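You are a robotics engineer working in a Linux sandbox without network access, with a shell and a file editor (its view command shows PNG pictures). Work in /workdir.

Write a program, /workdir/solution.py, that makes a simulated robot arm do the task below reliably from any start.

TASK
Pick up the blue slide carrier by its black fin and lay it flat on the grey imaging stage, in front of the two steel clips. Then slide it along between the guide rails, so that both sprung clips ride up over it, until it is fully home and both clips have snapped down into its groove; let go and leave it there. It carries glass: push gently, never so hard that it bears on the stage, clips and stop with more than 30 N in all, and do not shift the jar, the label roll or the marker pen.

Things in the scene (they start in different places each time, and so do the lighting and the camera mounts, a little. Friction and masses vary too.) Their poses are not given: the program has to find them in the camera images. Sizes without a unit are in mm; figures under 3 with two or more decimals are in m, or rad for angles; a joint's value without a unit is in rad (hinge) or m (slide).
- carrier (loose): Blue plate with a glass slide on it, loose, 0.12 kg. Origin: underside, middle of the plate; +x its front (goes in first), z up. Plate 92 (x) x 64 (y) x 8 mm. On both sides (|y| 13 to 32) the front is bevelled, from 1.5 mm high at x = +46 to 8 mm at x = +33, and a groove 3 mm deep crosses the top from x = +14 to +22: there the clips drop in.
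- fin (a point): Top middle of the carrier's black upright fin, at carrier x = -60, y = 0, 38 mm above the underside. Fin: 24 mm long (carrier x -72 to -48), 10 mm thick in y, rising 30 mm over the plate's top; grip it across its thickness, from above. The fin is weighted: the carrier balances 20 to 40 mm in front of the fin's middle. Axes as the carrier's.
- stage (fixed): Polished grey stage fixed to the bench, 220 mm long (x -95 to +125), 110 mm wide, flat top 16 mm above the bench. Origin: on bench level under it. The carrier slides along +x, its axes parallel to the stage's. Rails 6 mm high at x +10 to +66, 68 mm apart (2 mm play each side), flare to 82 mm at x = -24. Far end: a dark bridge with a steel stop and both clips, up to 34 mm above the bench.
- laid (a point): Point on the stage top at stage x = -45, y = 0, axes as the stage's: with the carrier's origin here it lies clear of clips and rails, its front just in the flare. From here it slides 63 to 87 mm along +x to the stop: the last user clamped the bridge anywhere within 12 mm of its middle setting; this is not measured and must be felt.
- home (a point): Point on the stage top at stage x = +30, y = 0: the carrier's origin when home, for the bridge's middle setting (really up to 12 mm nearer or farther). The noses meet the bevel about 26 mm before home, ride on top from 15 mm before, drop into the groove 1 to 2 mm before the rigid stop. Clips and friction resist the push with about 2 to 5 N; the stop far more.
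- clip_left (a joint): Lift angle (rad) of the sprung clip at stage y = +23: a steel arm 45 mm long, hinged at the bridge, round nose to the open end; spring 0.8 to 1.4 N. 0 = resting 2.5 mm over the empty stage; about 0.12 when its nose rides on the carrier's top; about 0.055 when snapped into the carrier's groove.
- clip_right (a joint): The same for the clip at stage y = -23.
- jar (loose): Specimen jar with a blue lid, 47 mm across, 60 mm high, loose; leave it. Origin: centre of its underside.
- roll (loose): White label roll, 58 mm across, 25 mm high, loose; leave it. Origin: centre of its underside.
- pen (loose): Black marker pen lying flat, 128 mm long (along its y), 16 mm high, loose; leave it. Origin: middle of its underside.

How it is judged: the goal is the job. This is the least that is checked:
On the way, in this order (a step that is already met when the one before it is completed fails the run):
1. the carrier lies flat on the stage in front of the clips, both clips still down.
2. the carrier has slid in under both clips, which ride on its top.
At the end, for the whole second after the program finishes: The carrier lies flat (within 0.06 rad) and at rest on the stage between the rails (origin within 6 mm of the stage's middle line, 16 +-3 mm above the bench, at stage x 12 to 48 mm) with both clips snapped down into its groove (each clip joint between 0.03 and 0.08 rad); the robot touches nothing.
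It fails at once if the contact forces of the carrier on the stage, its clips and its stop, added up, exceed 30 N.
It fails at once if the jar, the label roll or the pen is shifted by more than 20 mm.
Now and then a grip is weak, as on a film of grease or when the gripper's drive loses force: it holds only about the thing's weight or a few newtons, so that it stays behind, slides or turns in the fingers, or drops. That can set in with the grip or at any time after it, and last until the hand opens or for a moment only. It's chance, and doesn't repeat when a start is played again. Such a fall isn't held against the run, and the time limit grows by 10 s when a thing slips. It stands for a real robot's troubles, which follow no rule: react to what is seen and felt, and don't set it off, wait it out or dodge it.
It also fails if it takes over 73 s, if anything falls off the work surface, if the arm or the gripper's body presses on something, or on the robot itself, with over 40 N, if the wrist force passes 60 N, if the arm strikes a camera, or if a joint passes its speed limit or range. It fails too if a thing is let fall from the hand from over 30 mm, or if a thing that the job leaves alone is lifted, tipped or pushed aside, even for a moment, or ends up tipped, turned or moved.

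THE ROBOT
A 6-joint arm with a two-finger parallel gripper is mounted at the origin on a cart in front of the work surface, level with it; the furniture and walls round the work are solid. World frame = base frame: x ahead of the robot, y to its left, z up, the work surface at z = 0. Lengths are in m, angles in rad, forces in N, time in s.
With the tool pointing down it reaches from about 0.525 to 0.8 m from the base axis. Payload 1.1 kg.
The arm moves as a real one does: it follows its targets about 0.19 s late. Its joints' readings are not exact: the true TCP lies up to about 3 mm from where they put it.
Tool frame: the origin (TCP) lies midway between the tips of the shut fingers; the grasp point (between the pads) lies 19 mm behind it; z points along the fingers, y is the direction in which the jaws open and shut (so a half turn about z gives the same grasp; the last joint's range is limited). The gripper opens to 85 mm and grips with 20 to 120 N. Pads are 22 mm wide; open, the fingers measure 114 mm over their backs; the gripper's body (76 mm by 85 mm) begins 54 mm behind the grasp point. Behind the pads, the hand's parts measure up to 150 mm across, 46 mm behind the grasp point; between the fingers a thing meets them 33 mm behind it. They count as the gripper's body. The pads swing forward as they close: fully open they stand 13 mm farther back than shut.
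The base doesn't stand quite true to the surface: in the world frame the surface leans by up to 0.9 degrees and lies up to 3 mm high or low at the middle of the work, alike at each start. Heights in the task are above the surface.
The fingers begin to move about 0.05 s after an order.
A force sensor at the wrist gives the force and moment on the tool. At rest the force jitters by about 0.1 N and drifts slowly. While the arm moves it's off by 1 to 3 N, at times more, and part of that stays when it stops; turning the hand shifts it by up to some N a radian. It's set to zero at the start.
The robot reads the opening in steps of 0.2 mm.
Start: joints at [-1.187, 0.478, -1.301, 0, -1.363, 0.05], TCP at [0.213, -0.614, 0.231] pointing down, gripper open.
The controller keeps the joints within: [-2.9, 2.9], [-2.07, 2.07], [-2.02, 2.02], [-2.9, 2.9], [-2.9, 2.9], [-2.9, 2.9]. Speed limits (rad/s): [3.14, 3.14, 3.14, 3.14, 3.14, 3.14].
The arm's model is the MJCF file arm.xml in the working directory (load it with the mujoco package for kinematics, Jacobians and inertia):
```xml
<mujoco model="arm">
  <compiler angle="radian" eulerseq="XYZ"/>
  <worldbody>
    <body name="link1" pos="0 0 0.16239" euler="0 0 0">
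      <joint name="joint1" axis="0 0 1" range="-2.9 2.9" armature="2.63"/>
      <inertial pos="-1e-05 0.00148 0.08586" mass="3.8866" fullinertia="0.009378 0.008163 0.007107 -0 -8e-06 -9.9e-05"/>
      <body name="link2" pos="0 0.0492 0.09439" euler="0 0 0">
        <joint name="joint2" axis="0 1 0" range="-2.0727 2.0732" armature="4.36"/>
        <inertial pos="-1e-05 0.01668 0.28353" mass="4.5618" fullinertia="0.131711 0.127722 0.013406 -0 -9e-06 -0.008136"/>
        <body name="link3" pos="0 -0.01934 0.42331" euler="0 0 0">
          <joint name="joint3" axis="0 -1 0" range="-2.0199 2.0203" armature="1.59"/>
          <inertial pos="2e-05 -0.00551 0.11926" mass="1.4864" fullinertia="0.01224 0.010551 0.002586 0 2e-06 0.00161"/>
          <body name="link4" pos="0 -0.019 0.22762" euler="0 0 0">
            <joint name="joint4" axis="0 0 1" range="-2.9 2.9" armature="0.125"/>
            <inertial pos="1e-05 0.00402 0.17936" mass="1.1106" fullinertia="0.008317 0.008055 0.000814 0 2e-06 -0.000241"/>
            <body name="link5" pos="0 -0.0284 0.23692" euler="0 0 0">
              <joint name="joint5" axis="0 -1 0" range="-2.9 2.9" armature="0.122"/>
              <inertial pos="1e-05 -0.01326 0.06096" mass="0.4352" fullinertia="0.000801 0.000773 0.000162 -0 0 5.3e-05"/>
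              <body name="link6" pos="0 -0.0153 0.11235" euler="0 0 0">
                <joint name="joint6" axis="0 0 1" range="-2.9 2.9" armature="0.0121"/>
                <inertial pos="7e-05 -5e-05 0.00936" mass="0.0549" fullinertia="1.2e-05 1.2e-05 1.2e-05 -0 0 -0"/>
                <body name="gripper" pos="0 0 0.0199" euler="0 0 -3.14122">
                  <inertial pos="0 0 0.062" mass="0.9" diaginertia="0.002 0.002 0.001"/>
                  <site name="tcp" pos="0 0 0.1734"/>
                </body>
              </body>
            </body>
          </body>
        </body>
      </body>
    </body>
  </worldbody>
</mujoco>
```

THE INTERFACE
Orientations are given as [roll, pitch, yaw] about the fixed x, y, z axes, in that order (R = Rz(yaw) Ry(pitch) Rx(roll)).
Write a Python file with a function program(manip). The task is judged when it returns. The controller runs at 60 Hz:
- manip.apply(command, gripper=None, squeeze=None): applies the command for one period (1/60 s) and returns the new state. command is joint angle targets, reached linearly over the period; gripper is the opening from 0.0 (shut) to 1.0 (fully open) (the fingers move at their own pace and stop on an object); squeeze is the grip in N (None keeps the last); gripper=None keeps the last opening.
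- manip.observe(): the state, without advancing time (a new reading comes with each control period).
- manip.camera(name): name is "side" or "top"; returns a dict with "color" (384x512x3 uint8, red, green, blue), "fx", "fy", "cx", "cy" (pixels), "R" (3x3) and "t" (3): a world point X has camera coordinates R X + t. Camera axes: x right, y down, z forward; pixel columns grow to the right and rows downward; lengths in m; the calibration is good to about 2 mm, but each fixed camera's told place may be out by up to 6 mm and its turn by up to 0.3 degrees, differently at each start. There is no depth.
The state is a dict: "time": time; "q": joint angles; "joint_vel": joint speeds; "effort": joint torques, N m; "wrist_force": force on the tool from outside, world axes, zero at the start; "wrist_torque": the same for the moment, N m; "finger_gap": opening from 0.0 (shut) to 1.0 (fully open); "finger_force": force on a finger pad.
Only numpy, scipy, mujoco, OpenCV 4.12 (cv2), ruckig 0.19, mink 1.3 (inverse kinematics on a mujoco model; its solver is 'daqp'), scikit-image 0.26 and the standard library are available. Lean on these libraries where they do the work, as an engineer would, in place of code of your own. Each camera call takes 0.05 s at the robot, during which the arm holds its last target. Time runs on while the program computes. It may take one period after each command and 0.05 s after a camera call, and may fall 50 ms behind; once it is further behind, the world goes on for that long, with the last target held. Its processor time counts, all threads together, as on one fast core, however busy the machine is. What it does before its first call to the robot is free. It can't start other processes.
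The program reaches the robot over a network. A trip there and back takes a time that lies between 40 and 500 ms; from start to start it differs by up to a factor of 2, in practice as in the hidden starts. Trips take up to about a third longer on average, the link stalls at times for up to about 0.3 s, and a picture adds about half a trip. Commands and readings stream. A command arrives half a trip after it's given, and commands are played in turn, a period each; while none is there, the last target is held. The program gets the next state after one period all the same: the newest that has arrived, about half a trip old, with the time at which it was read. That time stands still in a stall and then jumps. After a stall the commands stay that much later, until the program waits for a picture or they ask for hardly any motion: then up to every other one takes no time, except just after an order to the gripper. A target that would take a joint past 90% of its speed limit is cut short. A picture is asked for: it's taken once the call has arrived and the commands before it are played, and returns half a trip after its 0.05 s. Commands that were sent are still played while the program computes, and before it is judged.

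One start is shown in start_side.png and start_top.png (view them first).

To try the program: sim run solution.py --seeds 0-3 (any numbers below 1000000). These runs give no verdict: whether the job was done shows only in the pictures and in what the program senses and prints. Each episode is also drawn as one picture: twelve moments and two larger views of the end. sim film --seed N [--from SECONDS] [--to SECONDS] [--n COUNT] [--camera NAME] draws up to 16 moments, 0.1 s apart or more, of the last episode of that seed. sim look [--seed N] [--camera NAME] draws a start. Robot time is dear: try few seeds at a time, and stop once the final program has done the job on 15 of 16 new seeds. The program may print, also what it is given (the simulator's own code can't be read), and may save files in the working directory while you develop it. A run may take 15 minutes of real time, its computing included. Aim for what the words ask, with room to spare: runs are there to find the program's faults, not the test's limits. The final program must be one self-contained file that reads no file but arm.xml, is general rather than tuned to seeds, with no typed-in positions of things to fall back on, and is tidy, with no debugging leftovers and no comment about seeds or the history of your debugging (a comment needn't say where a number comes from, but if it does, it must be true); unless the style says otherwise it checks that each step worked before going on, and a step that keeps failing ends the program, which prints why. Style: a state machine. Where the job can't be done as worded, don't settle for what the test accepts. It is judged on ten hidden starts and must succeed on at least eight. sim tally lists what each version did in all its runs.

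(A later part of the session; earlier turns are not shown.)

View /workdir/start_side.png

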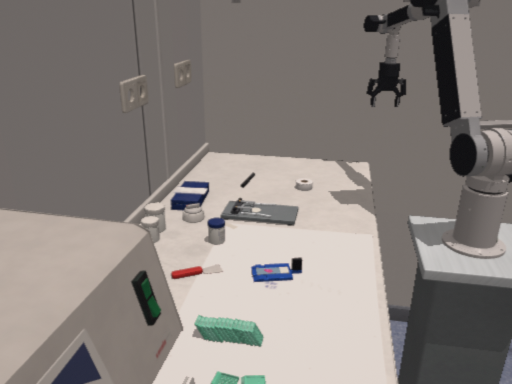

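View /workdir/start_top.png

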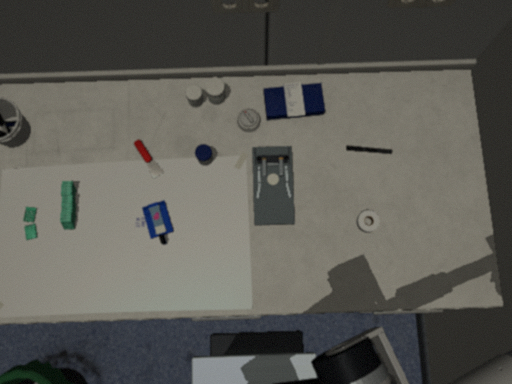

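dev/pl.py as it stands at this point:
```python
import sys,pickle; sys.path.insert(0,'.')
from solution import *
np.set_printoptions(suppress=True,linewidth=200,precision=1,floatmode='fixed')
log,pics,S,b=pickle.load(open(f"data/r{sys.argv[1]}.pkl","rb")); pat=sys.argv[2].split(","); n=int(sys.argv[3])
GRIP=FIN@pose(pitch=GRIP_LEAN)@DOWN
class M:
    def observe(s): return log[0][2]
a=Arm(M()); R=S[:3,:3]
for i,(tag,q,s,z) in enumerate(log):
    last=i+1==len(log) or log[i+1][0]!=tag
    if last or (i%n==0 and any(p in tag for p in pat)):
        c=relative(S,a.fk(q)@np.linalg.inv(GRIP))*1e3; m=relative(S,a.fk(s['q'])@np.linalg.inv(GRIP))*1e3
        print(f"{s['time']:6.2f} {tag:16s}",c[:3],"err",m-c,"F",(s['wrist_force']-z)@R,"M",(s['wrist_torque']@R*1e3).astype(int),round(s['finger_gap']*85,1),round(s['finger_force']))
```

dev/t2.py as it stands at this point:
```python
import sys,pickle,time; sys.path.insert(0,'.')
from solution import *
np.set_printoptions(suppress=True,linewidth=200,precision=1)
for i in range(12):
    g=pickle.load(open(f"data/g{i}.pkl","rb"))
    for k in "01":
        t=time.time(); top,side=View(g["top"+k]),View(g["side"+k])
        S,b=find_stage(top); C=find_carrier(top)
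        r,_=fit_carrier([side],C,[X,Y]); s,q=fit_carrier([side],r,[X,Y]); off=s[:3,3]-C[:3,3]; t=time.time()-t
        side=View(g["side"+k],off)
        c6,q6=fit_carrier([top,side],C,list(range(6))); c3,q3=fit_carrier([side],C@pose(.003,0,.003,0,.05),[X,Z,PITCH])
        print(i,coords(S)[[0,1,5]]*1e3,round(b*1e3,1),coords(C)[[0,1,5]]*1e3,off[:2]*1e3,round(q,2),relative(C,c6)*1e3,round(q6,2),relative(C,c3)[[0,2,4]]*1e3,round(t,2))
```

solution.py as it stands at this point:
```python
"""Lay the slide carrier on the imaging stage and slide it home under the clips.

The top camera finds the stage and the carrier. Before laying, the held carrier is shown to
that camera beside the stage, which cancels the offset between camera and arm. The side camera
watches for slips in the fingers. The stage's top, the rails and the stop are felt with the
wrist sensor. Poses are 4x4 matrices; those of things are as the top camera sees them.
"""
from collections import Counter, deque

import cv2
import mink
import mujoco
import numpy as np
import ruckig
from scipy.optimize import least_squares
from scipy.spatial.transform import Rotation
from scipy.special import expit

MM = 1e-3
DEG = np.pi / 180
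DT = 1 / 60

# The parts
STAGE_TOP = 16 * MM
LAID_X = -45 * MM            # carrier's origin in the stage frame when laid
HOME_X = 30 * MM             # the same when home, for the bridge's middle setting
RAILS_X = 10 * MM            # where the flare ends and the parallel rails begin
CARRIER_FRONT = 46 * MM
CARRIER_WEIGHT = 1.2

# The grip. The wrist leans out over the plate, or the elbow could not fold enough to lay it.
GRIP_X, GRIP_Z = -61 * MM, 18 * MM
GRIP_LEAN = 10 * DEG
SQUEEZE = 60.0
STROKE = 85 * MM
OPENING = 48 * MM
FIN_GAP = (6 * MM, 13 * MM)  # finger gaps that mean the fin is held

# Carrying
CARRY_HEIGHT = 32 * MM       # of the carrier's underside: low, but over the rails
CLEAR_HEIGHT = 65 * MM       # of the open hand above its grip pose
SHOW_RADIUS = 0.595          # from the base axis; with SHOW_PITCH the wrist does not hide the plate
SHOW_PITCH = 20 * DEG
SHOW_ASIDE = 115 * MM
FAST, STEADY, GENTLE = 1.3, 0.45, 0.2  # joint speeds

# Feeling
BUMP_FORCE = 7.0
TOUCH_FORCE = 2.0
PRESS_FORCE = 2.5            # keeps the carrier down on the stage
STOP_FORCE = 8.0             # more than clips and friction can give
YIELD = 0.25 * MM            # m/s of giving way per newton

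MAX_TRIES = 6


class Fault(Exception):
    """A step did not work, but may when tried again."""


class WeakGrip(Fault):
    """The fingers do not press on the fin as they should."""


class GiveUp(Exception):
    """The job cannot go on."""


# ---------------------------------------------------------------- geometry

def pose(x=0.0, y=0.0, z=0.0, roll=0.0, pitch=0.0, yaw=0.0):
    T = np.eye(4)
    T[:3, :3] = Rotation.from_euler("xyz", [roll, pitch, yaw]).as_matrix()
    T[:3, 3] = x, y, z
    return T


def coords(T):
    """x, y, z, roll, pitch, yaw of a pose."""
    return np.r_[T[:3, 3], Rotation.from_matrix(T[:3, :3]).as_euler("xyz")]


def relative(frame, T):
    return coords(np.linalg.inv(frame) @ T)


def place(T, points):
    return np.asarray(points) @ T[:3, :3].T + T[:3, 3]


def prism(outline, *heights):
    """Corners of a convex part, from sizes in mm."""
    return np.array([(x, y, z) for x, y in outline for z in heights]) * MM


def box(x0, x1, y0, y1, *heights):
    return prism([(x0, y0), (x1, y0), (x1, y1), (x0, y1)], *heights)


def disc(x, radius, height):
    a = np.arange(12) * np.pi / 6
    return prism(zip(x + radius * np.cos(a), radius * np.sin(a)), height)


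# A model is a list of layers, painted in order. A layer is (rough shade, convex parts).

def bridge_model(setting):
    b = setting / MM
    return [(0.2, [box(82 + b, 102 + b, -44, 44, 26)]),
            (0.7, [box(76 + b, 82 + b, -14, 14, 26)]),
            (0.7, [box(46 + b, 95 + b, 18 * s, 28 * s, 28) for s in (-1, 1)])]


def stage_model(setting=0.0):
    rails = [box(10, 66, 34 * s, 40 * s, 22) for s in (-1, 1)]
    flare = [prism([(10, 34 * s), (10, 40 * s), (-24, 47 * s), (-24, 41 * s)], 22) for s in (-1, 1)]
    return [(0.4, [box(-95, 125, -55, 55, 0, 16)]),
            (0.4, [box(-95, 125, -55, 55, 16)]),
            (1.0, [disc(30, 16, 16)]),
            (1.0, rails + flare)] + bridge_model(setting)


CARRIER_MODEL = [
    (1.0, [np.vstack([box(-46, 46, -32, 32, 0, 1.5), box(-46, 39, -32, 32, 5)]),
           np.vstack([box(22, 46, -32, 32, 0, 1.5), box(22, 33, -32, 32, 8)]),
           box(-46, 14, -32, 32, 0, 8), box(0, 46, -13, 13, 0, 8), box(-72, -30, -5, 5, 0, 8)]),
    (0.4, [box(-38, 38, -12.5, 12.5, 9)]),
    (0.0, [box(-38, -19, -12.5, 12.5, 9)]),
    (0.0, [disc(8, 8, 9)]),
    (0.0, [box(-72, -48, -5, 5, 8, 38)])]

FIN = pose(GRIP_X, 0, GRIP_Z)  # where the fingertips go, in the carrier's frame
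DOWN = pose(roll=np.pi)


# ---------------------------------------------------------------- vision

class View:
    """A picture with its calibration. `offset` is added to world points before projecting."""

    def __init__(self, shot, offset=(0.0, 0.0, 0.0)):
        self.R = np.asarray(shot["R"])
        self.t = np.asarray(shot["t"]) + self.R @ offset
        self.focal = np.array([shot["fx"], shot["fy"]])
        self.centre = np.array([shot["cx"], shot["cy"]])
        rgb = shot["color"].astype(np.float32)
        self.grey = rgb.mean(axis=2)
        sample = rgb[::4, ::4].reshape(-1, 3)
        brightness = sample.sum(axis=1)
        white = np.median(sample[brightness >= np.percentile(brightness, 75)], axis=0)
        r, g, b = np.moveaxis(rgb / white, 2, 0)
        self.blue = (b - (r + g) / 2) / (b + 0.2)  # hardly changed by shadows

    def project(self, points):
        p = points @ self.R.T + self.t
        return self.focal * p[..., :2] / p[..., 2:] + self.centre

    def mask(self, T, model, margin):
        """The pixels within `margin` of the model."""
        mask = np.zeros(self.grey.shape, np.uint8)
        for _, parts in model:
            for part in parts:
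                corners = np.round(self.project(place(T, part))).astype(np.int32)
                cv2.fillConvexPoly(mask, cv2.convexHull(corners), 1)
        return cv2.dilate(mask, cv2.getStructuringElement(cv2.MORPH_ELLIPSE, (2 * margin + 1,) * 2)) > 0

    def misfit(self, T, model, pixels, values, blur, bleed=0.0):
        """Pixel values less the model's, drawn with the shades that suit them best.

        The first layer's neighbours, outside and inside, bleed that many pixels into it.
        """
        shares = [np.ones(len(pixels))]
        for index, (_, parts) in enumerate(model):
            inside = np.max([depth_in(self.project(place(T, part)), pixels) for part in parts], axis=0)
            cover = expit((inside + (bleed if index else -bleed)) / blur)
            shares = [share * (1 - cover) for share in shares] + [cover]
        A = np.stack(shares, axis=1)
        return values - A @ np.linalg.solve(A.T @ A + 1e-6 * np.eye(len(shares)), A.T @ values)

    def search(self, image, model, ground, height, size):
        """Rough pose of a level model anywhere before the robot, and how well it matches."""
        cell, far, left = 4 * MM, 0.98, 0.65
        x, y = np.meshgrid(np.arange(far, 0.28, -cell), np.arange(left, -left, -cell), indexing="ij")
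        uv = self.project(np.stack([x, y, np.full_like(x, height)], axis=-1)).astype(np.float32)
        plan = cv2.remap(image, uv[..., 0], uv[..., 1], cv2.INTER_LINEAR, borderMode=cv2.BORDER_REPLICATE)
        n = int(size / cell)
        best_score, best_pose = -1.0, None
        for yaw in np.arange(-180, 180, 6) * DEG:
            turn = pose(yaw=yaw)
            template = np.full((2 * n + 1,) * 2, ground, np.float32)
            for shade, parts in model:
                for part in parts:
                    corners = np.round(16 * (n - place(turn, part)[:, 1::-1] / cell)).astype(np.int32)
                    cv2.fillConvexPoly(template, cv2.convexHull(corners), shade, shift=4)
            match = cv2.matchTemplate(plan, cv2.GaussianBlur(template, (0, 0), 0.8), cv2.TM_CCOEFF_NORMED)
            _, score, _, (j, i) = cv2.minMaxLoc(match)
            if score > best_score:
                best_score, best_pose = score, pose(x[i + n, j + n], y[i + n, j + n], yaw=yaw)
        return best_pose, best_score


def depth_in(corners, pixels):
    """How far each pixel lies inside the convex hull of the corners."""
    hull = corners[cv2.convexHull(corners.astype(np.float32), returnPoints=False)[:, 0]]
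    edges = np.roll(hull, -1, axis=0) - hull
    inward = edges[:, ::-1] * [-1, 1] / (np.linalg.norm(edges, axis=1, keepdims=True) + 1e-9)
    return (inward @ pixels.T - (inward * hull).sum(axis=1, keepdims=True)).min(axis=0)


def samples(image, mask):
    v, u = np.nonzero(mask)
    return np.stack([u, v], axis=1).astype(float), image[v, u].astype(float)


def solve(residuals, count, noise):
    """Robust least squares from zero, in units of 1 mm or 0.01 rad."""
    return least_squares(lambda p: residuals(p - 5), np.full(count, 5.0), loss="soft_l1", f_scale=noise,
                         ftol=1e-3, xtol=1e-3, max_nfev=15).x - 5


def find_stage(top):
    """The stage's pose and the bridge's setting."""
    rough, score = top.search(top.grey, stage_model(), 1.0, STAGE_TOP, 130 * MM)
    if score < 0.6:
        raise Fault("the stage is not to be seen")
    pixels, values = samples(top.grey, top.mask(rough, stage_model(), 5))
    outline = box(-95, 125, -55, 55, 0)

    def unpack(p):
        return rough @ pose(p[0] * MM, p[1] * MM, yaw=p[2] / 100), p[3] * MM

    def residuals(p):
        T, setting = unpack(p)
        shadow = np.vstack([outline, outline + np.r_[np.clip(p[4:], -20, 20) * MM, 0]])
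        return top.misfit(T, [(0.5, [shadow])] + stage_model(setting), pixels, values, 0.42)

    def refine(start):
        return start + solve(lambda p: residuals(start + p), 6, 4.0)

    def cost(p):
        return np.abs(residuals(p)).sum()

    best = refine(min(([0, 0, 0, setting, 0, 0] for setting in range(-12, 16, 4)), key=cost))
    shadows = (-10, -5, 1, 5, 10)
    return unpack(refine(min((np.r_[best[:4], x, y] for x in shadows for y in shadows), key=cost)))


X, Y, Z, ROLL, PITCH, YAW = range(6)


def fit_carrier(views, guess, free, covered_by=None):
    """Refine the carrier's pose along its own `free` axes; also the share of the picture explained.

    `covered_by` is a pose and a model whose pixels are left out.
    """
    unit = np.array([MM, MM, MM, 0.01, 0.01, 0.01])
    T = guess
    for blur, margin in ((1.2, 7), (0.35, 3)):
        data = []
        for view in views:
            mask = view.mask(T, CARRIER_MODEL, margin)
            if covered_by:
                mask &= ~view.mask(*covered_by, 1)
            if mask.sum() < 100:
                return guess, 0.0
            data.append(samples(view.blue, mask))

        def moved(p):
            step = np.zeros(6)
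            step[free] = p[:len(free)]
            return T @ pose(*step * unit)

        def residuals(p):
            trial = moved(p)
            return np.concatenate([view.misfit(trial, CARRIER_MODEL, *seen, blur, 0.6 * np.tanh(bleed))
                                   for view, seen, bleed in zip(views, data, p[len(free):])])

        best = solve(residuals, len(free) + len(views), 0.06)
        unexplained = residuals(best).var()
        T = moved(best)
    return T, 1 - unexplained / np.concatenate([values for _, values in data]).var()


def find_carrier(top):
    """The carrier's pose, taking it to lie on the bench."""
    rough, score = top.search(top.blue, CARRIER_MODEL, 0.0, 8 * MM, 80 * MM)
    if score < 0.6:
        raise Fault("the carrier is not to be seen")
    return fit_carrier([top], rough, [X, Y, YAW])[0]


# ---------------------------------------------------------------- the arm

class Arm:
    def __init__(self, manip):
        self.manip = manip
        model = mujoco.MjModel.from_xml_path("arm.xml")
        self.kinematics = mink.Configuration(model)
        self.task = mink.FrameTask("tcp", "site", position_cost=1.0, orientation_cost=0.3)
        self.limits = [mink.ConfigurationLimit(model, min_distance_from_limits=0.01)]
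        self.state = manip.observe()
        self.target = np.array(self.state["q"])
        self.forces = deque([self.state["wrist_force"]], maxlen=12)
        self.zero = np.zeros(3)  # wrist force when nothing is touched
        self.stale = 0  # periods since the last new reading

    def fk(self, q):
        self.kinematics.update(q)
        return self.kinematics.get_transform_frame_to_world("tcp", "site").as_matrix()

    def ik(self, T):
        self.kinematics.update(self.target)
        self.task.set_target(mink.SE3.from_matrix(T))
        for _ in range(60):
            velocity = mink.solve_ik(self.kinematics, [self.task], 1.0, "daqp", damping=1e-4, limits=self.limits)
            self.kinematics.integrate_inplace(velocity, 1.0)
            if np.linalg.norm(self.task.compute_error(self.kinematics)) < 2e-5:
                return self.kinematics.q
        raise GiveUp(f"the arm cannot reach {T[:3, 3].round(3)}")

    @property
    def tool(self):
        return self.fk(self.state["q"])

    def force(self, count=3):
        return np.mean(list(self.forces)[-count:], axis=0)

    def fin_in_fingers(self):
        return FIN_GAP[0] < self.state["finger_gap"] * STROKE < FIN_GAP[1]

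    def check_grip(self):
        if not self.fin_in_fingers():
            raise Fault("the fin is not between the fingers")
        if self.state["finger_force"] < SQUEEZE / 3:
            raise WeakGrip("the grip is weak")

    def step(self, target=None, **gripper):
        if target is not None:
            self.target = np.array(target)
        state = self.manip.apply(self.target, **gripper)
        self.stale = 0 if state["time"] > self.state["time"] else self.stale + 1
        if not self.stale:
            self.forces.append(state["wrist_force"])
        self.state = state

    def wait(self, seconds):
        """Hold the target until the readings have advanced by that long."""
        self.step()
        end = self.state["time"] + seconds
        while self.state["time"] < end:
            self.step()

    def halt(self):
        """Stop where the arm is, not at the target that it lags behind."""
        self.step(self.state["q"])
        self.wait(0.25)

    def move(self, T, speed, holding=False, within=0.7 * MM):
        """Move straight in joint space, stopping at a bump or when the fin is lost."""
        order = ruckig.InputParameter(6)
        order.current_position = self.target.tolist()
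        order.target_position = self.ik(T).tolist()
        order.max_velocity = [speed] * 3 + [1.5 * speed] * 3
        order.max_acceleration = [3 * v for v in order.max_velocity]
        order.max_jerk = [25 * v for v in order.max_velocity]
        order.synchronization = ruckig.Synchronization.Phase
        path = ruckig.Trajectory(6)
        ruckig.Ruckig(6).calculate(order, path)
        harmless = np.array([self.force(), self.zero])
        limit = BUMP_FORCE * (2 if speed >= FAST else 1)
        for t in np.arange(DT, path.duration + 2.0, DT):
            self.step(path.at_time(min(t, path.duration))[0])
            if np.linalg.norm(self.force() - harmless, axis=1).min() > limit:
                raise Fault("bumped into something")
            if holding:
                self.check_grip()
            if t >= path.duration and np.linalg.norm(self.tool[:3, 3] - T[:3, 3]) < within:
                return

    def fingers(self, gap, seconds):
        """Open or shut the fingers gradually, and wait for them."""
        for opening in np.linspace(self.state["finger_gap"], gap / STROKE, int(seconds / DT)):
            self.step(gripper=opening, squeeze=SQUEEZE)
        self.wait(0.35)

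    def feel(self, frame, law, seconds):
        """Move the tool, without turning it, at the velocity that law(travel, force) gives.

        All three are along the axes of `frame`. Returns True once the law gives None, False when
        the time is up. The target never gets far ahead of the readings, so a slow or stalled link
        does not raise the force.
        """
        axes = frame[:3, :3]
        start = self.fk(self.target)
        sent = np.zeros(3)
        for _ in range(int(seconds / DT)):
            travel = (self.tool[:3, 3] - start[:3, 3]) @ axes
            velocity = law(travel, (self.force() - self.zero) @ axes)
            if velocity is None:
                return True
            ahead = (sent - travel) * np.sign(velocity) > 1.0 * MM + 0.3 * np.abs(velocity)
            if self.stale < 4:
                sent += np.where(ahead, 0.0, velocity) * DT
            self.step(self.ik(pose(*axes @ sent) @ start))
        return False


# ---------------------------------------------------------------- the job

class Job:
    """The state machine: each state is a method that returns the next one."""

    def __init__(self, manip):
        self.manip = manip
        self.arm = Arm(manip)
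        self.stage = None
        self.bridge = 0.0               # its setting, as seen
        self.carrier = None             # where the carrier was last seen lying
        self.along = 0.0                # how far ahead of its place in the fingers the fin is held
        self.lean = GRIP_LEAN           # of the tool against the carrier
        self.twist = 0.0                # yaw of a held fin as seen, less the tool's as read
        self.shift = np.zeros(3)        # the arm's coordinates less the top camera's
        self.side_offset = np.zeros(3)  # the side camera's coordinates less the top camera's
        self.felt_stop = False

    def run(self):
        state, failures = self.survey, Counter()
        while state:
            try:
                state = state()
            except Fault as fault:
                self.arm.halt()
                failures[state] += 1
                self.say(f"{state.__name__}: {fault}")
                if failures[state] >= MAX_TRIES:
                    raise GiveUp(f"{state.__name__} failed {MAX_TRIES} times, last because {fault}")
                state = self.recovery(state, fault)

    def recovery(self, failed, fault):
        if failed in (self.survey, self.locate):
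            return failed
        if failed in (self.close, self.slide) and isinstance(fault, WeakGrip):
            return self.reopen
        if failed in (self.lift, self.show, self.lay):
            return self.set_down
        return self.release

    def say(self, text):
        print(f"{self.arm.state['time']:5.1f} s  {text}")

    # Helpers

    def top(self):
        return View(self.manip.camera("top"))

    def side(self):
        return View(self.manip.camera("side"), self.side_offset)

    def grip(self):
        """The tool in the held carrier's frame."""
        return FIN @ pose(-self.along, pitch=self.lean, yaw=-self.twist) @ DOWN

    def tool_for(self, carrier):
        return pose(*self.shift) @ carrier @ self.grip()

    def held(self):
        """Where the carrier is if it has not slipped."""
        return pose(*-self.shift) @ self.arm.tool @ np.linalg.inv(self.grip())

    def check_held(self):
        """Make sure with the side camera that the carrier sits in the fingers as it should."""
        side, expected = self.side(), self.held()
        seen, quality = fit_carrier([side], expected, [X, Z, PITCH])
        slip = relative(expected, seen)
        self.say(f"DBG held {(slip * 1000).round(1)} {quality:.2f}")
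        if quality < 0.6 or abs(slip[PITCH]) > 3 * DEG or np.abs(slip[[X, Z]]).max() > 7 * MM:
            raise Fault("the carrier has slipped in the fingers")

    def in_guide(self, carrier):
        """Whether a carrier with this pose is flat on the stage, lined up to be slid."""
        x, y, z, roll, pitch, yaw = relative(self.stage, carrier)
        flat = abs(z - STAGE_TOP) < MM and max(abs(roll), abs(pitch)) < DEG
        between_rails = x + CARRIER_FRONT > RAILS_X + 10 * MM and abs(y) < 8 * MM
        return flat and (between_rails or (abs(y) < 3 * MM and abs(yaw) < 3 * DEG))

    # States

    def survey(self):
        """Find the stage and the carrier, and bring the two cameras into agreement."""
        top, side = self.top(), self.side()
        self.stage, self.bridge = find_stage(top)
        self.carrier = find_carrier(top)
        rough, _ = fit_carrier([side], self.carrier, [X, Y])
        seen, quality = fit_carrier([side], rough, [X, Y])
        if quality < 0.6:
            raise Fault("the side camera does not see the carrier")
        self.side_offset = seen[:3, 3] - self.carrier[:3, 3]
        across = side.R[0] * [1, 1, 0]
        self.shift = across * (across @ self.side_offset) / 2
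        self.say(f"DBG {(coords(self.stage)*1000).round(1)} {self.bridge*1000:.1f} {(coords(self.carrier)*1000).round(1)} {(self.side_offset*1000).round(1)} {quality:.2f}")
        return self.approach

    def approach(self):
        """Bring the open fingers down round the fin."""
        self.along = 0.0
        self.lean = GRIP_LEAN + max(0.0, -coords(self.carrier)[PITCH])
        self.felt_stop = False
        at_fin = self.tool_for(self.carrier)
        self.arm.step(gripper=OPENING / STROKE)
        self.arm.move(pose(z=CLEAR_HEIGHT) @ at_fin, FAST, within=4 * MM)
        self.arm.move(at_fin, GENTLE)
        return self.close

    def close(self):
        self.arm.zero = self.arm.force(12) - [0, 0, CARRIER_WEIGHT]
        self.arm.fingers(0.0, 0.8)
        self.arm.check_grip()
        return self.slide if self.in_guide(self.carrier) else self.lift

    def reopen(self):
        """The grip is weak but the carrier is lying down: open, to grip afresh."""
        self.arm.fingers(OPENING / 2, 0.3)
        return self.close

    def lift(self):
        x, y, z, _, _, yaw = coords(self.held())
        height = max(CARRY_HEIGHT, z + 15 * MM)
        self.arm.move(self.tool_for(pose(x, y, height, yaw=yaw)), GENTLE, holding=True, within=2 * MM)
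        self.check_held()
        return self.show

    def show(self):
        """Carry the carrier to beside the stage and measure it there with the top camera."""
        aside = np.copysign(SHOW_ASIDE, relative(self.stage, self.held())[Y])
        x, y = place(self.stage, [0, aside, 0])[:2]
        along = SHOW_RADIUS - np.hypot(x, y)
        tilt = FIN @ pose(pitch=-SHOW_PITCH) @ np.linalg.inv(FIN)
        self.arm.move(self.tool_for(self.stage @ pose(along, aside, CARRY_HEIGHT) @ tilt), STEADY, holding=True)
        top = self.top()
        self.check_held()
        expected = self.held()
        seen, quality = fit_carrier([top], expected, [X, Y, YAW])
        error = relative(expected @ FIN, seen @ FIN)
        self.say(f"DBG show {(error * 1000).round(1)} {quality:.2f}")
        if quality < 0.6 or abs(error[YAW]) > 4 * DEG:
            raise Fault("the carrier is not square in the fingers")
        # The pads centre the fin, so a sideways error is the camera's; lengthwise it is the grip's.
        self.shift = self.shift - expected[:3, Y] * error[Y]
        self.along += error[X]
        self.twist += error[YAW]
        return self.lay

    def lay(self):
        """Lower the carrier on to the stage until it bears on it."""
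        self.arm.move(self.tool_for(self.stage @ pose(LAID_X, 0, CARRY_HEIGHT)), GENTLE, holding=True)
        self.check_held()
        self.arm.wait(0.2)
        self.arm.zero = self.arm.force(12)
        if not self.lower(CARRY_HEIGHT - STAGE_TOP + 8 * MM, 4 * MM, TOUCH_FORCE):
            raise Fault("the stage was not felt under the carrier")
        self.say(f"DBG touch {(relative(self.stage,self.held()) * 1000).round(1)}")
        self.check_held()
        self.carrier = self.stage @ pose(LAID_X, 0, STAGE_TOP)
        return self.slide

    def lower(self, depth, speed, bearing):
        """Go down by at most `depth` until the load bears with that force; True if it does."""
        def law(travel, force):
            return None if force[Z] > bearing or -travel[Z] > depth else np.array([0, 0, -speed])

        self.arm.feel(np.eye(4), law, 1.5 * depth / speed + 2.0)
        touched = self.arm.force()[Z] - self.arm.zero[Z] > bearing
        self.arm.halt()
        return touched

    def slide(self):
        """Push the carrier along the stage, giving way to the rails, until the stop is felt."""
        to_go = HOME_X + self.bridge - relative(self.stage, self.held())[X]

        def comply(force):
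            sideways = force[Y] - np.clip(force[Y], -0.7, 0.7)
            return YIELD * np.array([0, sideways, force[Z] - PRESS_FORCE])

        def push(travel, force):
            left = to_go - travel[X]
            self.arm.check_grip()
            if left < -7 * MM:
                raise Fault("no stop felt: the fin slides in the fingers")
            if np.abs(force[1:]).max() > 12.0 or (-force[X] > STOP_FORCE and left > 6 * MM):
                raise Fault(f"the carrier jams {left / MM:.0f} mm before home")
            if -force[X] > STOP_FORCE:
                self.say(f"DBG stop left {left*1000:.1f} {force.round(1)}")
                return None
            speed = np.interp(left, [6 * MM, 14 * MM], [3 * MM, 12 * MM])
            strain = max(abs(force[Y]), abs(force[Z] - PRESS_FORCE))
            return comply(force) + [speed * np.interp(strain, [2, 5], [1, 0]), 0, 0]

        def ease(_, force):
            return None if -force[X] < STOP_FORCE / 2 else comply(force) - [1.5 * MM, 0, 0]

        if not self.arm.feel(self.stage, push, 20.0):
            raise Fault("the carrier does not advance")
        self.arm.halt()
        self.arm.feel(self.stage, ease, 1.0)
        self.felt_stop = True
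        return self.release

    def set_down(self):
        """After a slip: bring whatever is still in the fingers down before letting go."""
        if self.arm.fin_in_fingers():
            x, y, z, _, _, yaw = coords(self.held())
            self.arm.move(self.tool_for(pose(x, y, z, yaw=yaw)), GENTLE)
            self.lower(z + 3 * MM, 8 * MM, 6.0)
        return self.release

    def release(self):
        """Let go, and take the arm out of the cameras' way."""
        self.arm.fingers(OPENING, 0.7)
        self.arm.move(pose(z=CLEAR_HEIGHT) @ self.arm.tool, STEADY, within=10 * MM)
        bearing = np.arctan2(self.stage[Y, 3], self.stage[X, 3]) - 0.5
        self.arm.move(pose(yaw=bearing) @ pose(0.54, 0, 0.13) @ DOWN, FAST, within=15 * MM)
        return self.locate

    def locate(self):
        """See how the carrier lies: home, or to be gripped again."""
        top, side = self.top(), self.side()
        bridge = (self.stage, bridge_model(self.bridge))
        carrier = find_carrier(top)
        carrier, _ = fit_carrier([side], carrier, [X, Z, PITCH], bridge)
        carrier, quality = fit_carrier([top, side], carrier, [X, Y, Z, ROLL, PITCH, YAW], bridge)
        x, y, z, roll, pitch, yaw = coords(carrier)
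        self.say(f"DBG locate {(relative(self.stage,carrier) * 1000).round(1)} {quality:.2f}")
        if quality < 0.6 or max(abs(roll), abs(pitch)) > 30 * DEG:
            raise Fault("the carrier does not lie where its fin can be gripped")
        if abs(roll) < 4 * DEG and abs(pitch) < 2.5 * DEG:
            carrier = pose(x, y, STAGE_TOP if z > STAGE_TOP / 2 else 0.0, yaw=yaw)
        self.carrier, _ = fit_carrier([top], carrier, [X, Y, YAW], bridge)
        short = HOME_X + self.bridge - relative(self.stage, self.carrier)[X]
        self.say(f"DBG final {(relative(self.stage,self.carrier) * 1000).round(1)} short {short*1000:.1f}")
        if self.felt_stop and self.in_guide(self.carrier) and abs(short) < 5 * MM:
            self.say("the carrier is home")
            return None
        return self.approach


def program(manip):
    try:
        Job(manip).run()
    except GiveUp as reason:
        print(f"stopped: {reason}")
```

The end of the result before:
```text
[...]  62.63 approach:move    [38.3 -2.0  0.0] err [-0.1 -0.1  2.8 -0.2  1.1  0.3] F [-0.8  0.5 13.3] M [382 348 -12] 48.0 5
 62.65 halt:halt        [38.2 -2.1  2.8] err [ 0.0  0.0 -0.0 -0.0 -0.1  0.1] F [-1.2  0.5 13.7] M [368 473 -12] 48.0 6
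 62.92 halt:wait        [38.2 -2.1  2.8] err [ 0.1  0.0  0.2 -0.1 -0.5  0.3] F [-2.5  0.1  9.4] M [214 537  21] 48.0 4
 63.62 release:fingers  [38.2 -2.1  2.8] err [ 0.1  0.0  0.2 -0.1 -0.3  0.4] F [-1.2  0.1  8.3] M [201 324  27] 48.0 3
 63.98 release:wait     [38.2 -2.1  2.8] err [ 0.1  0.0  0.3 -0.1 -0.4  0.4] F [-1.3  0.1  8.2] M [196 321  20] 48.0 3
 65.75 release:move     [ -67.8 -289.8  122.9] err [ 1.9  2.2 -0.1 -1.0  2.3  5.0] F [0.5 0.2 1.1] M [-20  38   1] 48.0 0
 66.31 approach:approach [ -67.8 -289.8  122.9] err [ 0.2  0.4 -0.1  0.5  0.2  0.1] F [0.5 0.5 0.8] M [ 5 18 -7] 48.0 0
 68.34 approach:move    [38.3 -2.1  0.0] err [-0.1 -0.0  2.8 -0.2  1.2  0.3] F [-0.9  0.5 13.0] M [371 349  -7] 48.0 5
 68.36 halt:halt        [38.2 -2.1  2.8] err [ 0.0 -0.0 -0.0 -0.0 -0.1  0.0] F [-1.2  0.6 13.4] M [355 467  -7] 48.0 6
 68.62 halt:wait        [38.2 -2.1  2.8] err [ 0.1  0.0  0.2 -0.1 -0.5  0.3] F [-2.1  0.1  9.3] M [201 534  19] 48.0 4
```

```bash
cd /workdir; cat > dev/pp.py <<'E'
import sys,pickle; sys.path.insert(0,'.')
from solution import *
log,pics,S,b=pickle.load(open(f"data/r{sys.argv[1]}.pkl","rb")); ims=[]
a,e=int(sys.argv[2]),int(sys.argv[3])
for n,t,c in pics[a:e]:
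    v=View(c); T,_=View(c).search(v.blue,CARRIER_MODEL,0,.02,.08) if n=="top" else (None,0)
    m=(v.blue>.3)&(v.mask(np.eye(4),[(0,[box(400,640,-250,350,0,70)])],0)); w,u=np.median(np.nonzero(m),axis=1).astype(int) if m.any() else (200,250)
    sl=np.s_[max(w-40,0):w+40,u-45:u+45]
    im=cv2.resize(c['color'][sl][...,::-1],(450,400),interpolation=cv2.INTER_CUBIC)
    if n=="top": im=cv2.convertScaleAbs(im,alpha=1.6)
    cv2.putText(im,f"{n} {t:.1f}",(5,20),0,.7,(0,0,255),2); ims.append(im)
while len(ims)%4: ims.append(ims[0]*0)
cv2.imwrite("pics/p.png",np.vstack([np.hstack(ims[i:i+4]) for i in range(0,len(ims),4)]))
E
python3 dev/pp.py 1 1 9
```

View /workdir/pics/p.png

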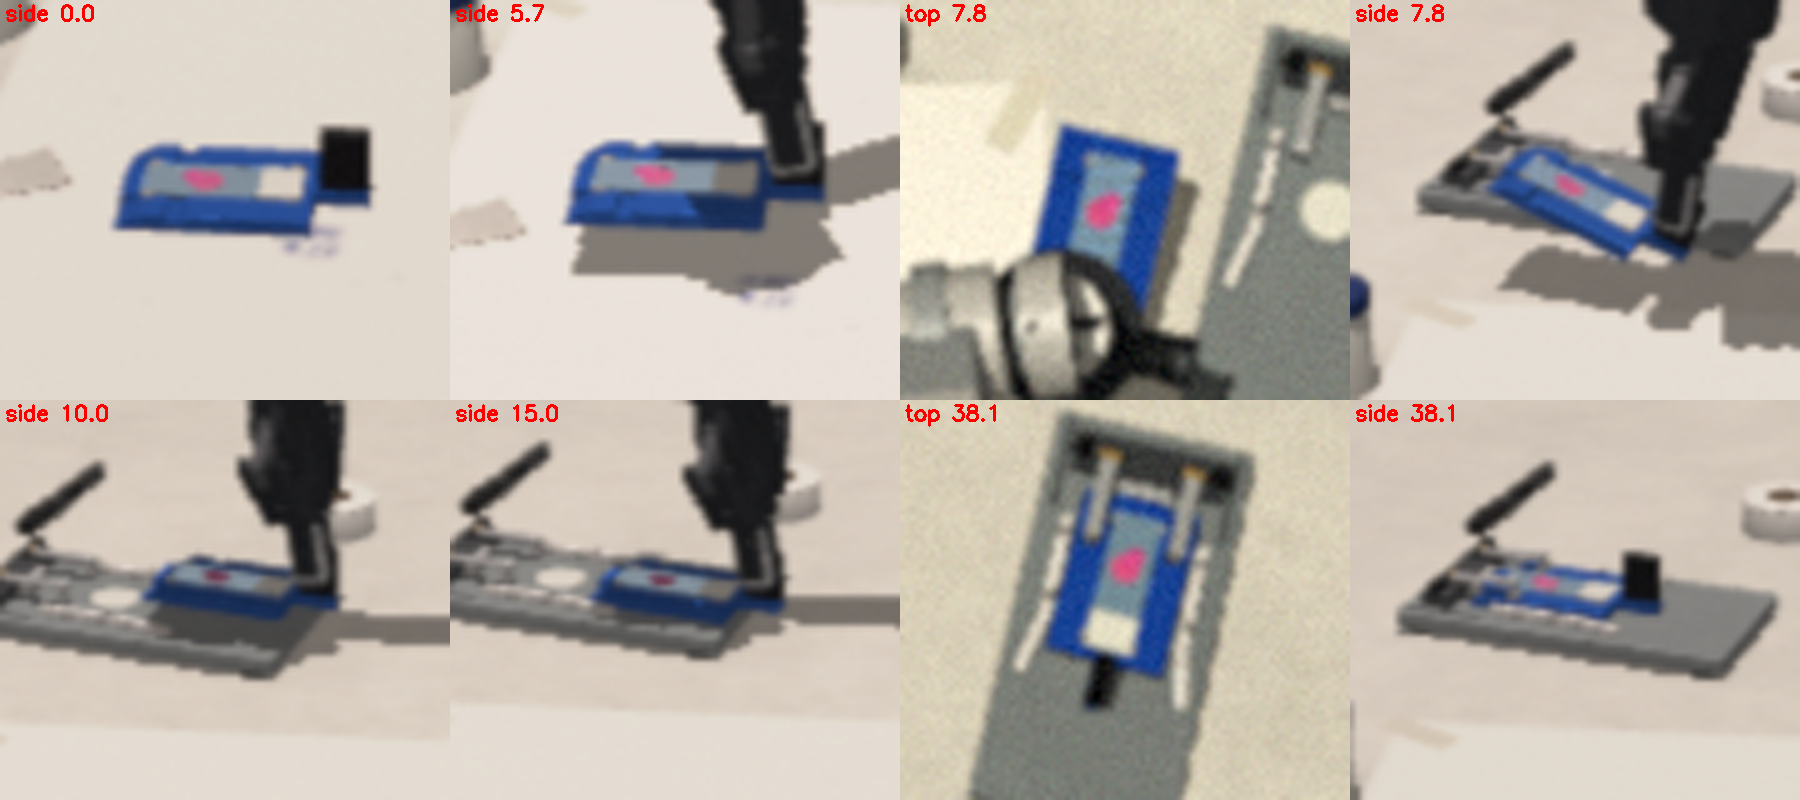

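```bash
cd /workdir; cat > dev/t5.py <<'E'
import sys,pickle; sys.path.insert(0,'.')
from solution import *
np.set_printoptions(suppress=True,linewidth=200,precision=1)
log,pics,S,b=pickle.load(open(f"data/r1.pkl","rb"))
off=np.array([-8.4,15.3,0])*MM
top,side=View(pics[7][2]),View(pics[8][2],off); br=(S,bridge_model(b))
C=find_carrier(top); print(relative(S,C)*1e3)
for z in(0,8,16):
  for cov in (br,None):
    c,q=fit_carrier([side],pose(z=z*MM)@C,[X,Z,PITCH],cov); print(z,relative(S,c)*1e3,q)
    c,q=fit_carrier([top,side],c,list(range(6)),cov); print("  ",relative(S,c)*1e3,q)
im=cv2.resize(pics[8][2]['color'][...,::-1],None,fx=8,fy=8,interpolation=cv2.INTER_CUBIC)
for T,p in((S,box(-95,125,-55,55,0,16)),(c,box(-46,46,-32,32,8)),(c,box(-72,-48,-5,5,8,38))):
    for u in side.project(place(T,p)): cv2.circle(im,tuple(((u+.5)*8).astype(int)),3,(0,0,255),-1)
cv2.imwrite("pics/p.png",im[1300:1850,1650:2500])
E
python3 dev/t5.py
```

View /workdir/pics/p.png

```text
[ 40.9  -0.2   0.    0.    0.  -17.5]
0 [ 48.7  -0.4  -1.2   0.  -22.3 -17.5] 0.5105224867053542
   [ 41.5  -0.4  -1.1   3.7 -13.6 -22.5] 0.865448642304843
0 [ 53.7  -0.5  -1.5   0.  -13.3 -17.5] 0.4807627295629662
   [ 41.3  -0.3  -1.2   6.5  -5.9 -17.2] 0.7071259126975645
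8 [ 39.   -0.2  12.9   0.  -10.4 -17.5] 0.769040012657592
   [ 37.9   0.7  13.3  63.6 -12.6 -18. ] 0.9282283294907083
8 [ 39.3  -0.2  12.6   0.   -3.1 -17.5] 0.7436866596870857
   [ 37.8   0.7  13.   55.1  -0.7 -16.5] 0.7673479402372584
16 [ 39.   -0.2  12.9  -0.  -10.5 -17.5] 0.7692371842691168
   [ 37.9   0.7  13.3  63.7 -12.6 -18. ] 0.9279811645420608
16 [ 39.3  -0.2  12.6   0.   -3.2 -17.5] 0.7457342560915707
   [ 37.8   0.7  13.   55.1  -0.7 -16.5] 0.7673458998325233
```

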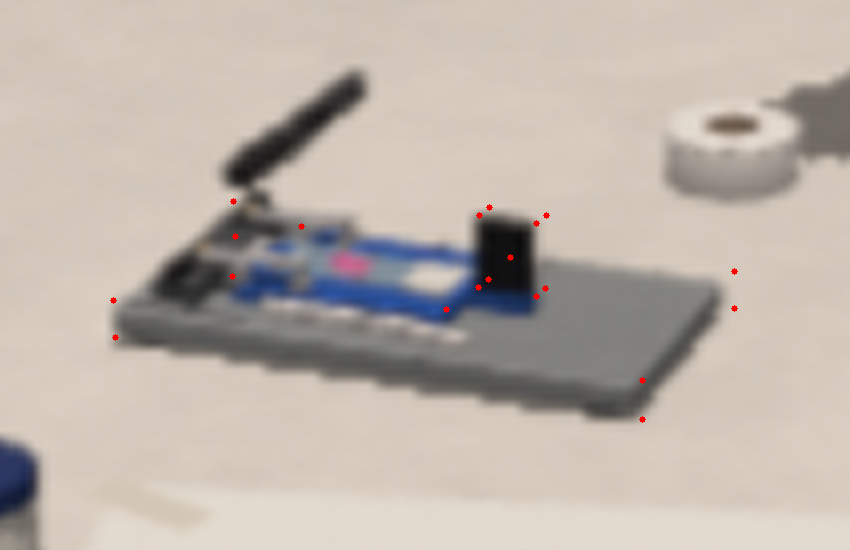

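```bash
cd /workdir; python3 - <<'E'
s=open('solution.py').read()
def rep(a,b):
    global s
    assert a in s,a
    s=s.replace(a,b)
rep('''def stage_model(setting=0.0):
    rails = [box(10, 66, 34 * s, 40 * s, 22) for s in (-1, 1)]
    flare = [prism([(10, 34 * s), (10, 40 * s), (-24, 47 * s), (-24, 41 * s)], 22) for s in (-1, 1)]
''','''RAILS_MODEL = [
    (1.0, [box(10, 66, 34 * s, 40 * s, 22) for s in (-1, 1)]
     + [prism([(10, 34 * s), (10, 40 * s), (-24, 47 * s), (-24, 41 * s)], 22) for s in (-1, 1)])]


def stage_model(setting=0.0):
''')
rep('''            (1.0, [disc(30, 16, 16)]),
            (1.0, rails + flare)] + bridge_model(setting)''','''            (1.0, [disc(30, 16, 16)])] + RAILS_MODEL + bridge_model(setting)''')
rep('''FIN = pose(''','''UNDER_WRIST = [(0.0, [box(-110, -8, -60, 60, 8)])]  # what the wrist may hide of a shown carrier

FIN = pose(''')
rep('''  # hardly changed by shadows
''','''  # hardly changed by shadows
        self.usable = np.ones(self.grey.shape, bool)
''')
rep('''    def misfit(self, T, model, pixels, values, blur, bleed=0.0):
        """Pixel values less the model's, drawn with the shades that suit them best.

        The first layer's neighbours, outside and inside, bleed that many pixels into it.
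''','''    def ignore(self, T, model):
        self.usable &= ~self.mask(T, model, 1)

    def misfit(self, T, model, pixels, values, blur, bleed=0.0, rough=False):
        """Pixel values less the model's, drawn with the shades that suit them best.

        The first layer's neighbours, outside and inside, bleed that many pixels into it.
        With `rough`, the model's own shades are kept, but for contrast and brightness.
''')
rep('''        return values - A @ np.linalg.solve(A.T @ A + 1e-6 * np.eye(len(shares)), A.T @ values)''','''        if rough:
            A = np.stack([A.sum(axis=1), A[:, 1:] @ [shade for shade, _ in model]], axis=1)
        return values - A @ np.linalg.solve(A.T @ A + 1e-6 * np.eye(A.shape[1]), A.T @ values)''')
rep('''free, covered_by=None):
    """Refine the carrier's pose along its own `free` axes; also the share of the picture explained.

    `covered_by` is a pose and a model whose pixels are left out.
    """''','''free):
    """The carrier's pose, refined along its own `free` axes, and the share of the picture it explains."""''')
rep("for blur, margin in ((1.2, 7), (0.35, 3)):","for blur, margin, rough in ((2.0, 10, True), (0.8, 5, True), (0.35, 3, False)):")
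rep('''            mask = view.mask(T, CARRIER_MODEL, margin)
            if covered_by:
                mask &= ~view.mask(*covered_by, 1)
''','''            mask = view.mask(T, CARRIER_MODEL, margin) & view.usable
''')
rep("            data.append(samples(view.blue, mask))","            data.append(samples(cv2.GaussianBlur(view.blue, (0, 0), 1.5 * blur) if rough else view.blue, mask))")
rep("0.6 * np.tanh(bleed))","0.6 * np.tanh(bleed), rough)")
rep('''        rough, _ = fit_carrier([side], self.carrier, [X, Y])
        seen, quality = fit_carrier([side], rough, [X, Y])''','''        seen, quality = fit_carrier([side], self.carrier, [X, Y])''')
rep('''        self.side_offset = seen[:3, 3] - self.carrier[:3, 3]
        across = side.R[0] * [1, 1, 0]
        self.shift = across * (across @ self.side_offset) / 2
''','''        offset = seen[:3, 3] - self.carrier[:3, 3]
        sight = seen[:3, 3] + side.R.T @ side.t
        self.side_offset = offset - sight * (sight @ offset) / (sight @ sight)
        across = side.R[X] * [1, 1, 0]
        self.shift = across * (across @ offset) / 2  # along this line both cameras are equally good
''')
rep("        top, side = self.top(), self.side()\n        self.stage,","        top, side = self.top(), View(self.manip.camera(\"side\"))\n        self.stage,")
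rep("        seen, quality = fit_carrier([top], expected, [X, Y, YAW])","        top.ignore(expected, UNDER_WRIST)\n        seen, quality = fit_carrier([top], expected, [X, Y, YAW])")
rep('''        bridge = (self.stage, bridge_model(self.bridge))
        carrier = find_carrier(top)
        carrier, _ = fit_carrier([side], carrier, [X, Z, PITCH], bridge)
        carrier, quality = fit_carrier([top, side], carrier, [X, Y, Z, ROLL, PITCH, YAW], bridge)
''','''        top.ignore(self.stage, bridge_model(self.bridge))
        side.ignore(self.stage, bridge_model(self.bridge) + RAILS_MODEL)
        guess = pose(z=STAGE_TOP / 2) @ find_carrier(top)
        carrier, quality = fit_carrier([top, side], guess, [X, Y, Z, ROLL, PITCH, YAW])
''')
rep("[X, Y, YAW], bridge)","[X, Y, YAW])")
rep("ahead = (sent - travel) * np.sign(velocity) > 1.0 * MM + 0.3 * np.abs(velocity)","ahead = (sent - travel) * np.sign(velocity) > LEAD + 0.3 * np.abs(velocity)")
rep("\nMAX_TRIES","LEAD = np.array([3.5, 3.5, 1.5]) * MM  # how far the target may lead; the arm is stiffest in z\n\nMAX_TRIES")
open('solution.py','w').write(s)
E
cat > dev/t5.py <<'E'
import sys,pickle,time; sys.path.insert(0,'.')
from solution import *
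np.set_printoptions(suppress=True,linewidth=200,precision=1)
log,pics,S,b=pickle.load(open(f"data/r1.pkl","rb"))
class M:
    def __init__(s): s.q=[]
    def observe(s): return log[0][2]
    def camera(s,n): return [c for k,t,c in s.q if k==n][0]
m=M(); j=Job(m); m.q=pics[0:2]; j.survey()
m.q=pics[7:9]; t=time.time(); j.locate(); print(time.time()-t)
j.arm.state=[l[2] for l in log if l[2]['time']<=pics[3][1]][-1]; m.q=pics[3:5]; j.arm.move=lambda *a,**k:0; j.show()
E
export OMP_NUM_THREADS=1; python3 dev/t5.py; sed -i 's/r,_=fit_carrier(\[side\],C,\[X,Y\]); /r=C; /; s/for k in "01"/for k in "0"/' dev/t2.py; python3 dev/t2.py
```

```text
  0.6 s  DBG [ 583.  -140.6    0.     0.     0.  -245.4] 10.3 [558.1 266.5   0.    0.    0.   42.6] [-6.2  3.7 -7.5] 0.93
  0.6 s  DBG locate [ 37.6   0.5  14.5   5.    1.7 -21.8] 0.95
  0.6 s  DBG final [ 37.1   0.5  16.    0.    0.  -21.7] short 3.2
0.3684215545654297
  7.8 s  DBG held [ 1.6  0.  -3.   0.  12.9  0. ] 0.94
  7.8 s  DBG show [-0.5  0.4 -0.   0.   0.   4.6] 0.97
0 [ 583.  -140.6 -245.4] 10.3 [558.1 266.5  42.6] [-8.4 15.3] 0.93 [-0.   0.1 -0.1 23.9  4.5  2.3] 0.95 [-0.  -0.1  6.6] 0.43
1 [569.7 -57.7 218.3] -2.1 [514.8 297.8  46.4] [ 3.1 -6.6] 0.95 [ 0.   0.1  0.  15.  -5.2  1.8] 0.96 [-0.  0. -2.] 0.48
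2 [ 570.1 -136.  -206.7] 5.4 [ 545.7  222.6 -227.9] [-0.5 14.7] 0.93 [-0.   0.1 -0.  23.1 -2.7  3.2] 0.95 [ 0.  -0.  -1.2] 0.47
3 [ 558.3 -148.6   41.1] -7.1 [519.5 247.8 236.2] [0.9 0.4] 0.95 [-0.   0.1  0.  14.5 -1.5  1.2] 0.96 [-0. -0. -1.] 0.52
4 [ 584.2  -80.9 -113.8] -8.3 [ 515.8  244.1 -455.8] [0.3 2.1] 0.91 [-0.   0.2 -0.1 23.9  3.2  5.8] 0.94 [ 0.  -0.1  7.1] 0.54
5 [ 584.6 -112.  -216.3] 4.9 [511.3 288.  369.1] [5.3 6.8] 0.93 [ 0.   0.1 -0.  19.9 -3.2  1.9] 0.95 [-0.  -0.   1.2] 0.5
6 [ 577.2 -134.1  -61.4] 14.2 [533.9 272.6 183.1] [-0.7  5.6] 0.95 [ 0.   0.1  0.  12.  -3.7  0.4] 0.95 [ 0.   0.  -2.7] 0.47
7 [ 581.4  -70.3 -135.9] -1.8 [552.3 201.2 301.7] [0.  2.4] 0.94 [-0.   0.1 -0.1 17.2 -3.1  2.4] 0.95 [-0.  -0.   1.2] 0.37
8 [566.7 -63.5 139.1] 11.3 [ 516.5  246.5 -389.9] [ -1.1 -10.5] 0.92 [  0.    0.1   0.   13.7 -13.3   1. ] 0.94 [ 0.1  0.1 -8.4] 0.36
9 [ 595.7 -136.6  132.8] 7.8 [ 561.3  296.9 -476.2] [-7.2 15.8] 0.9 [ 0.   0.2 -0.1 26.8  2.5  4.9] 0.94 [ 0.2 -0.1 12.4] 0.45
10 [ 591.9 -144.3 -178.6] 3.2 [499.5 278.2 -71. ] [-0.9 10.1] 0.91 [ 0.   0.1  0.1 19.7 -9.  -0.1] 0.95 [ 0.  -0.  -0.4] 0.38
11 [ 550.1 -116.  -232.8] -5.3 [546.1 206.1 449.1] [18.  -1.1] 0.97 [ 0.   0.   0.   3.2 -5.2  1.7] 0.97 [0.  0.  0.1] 0.36
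```

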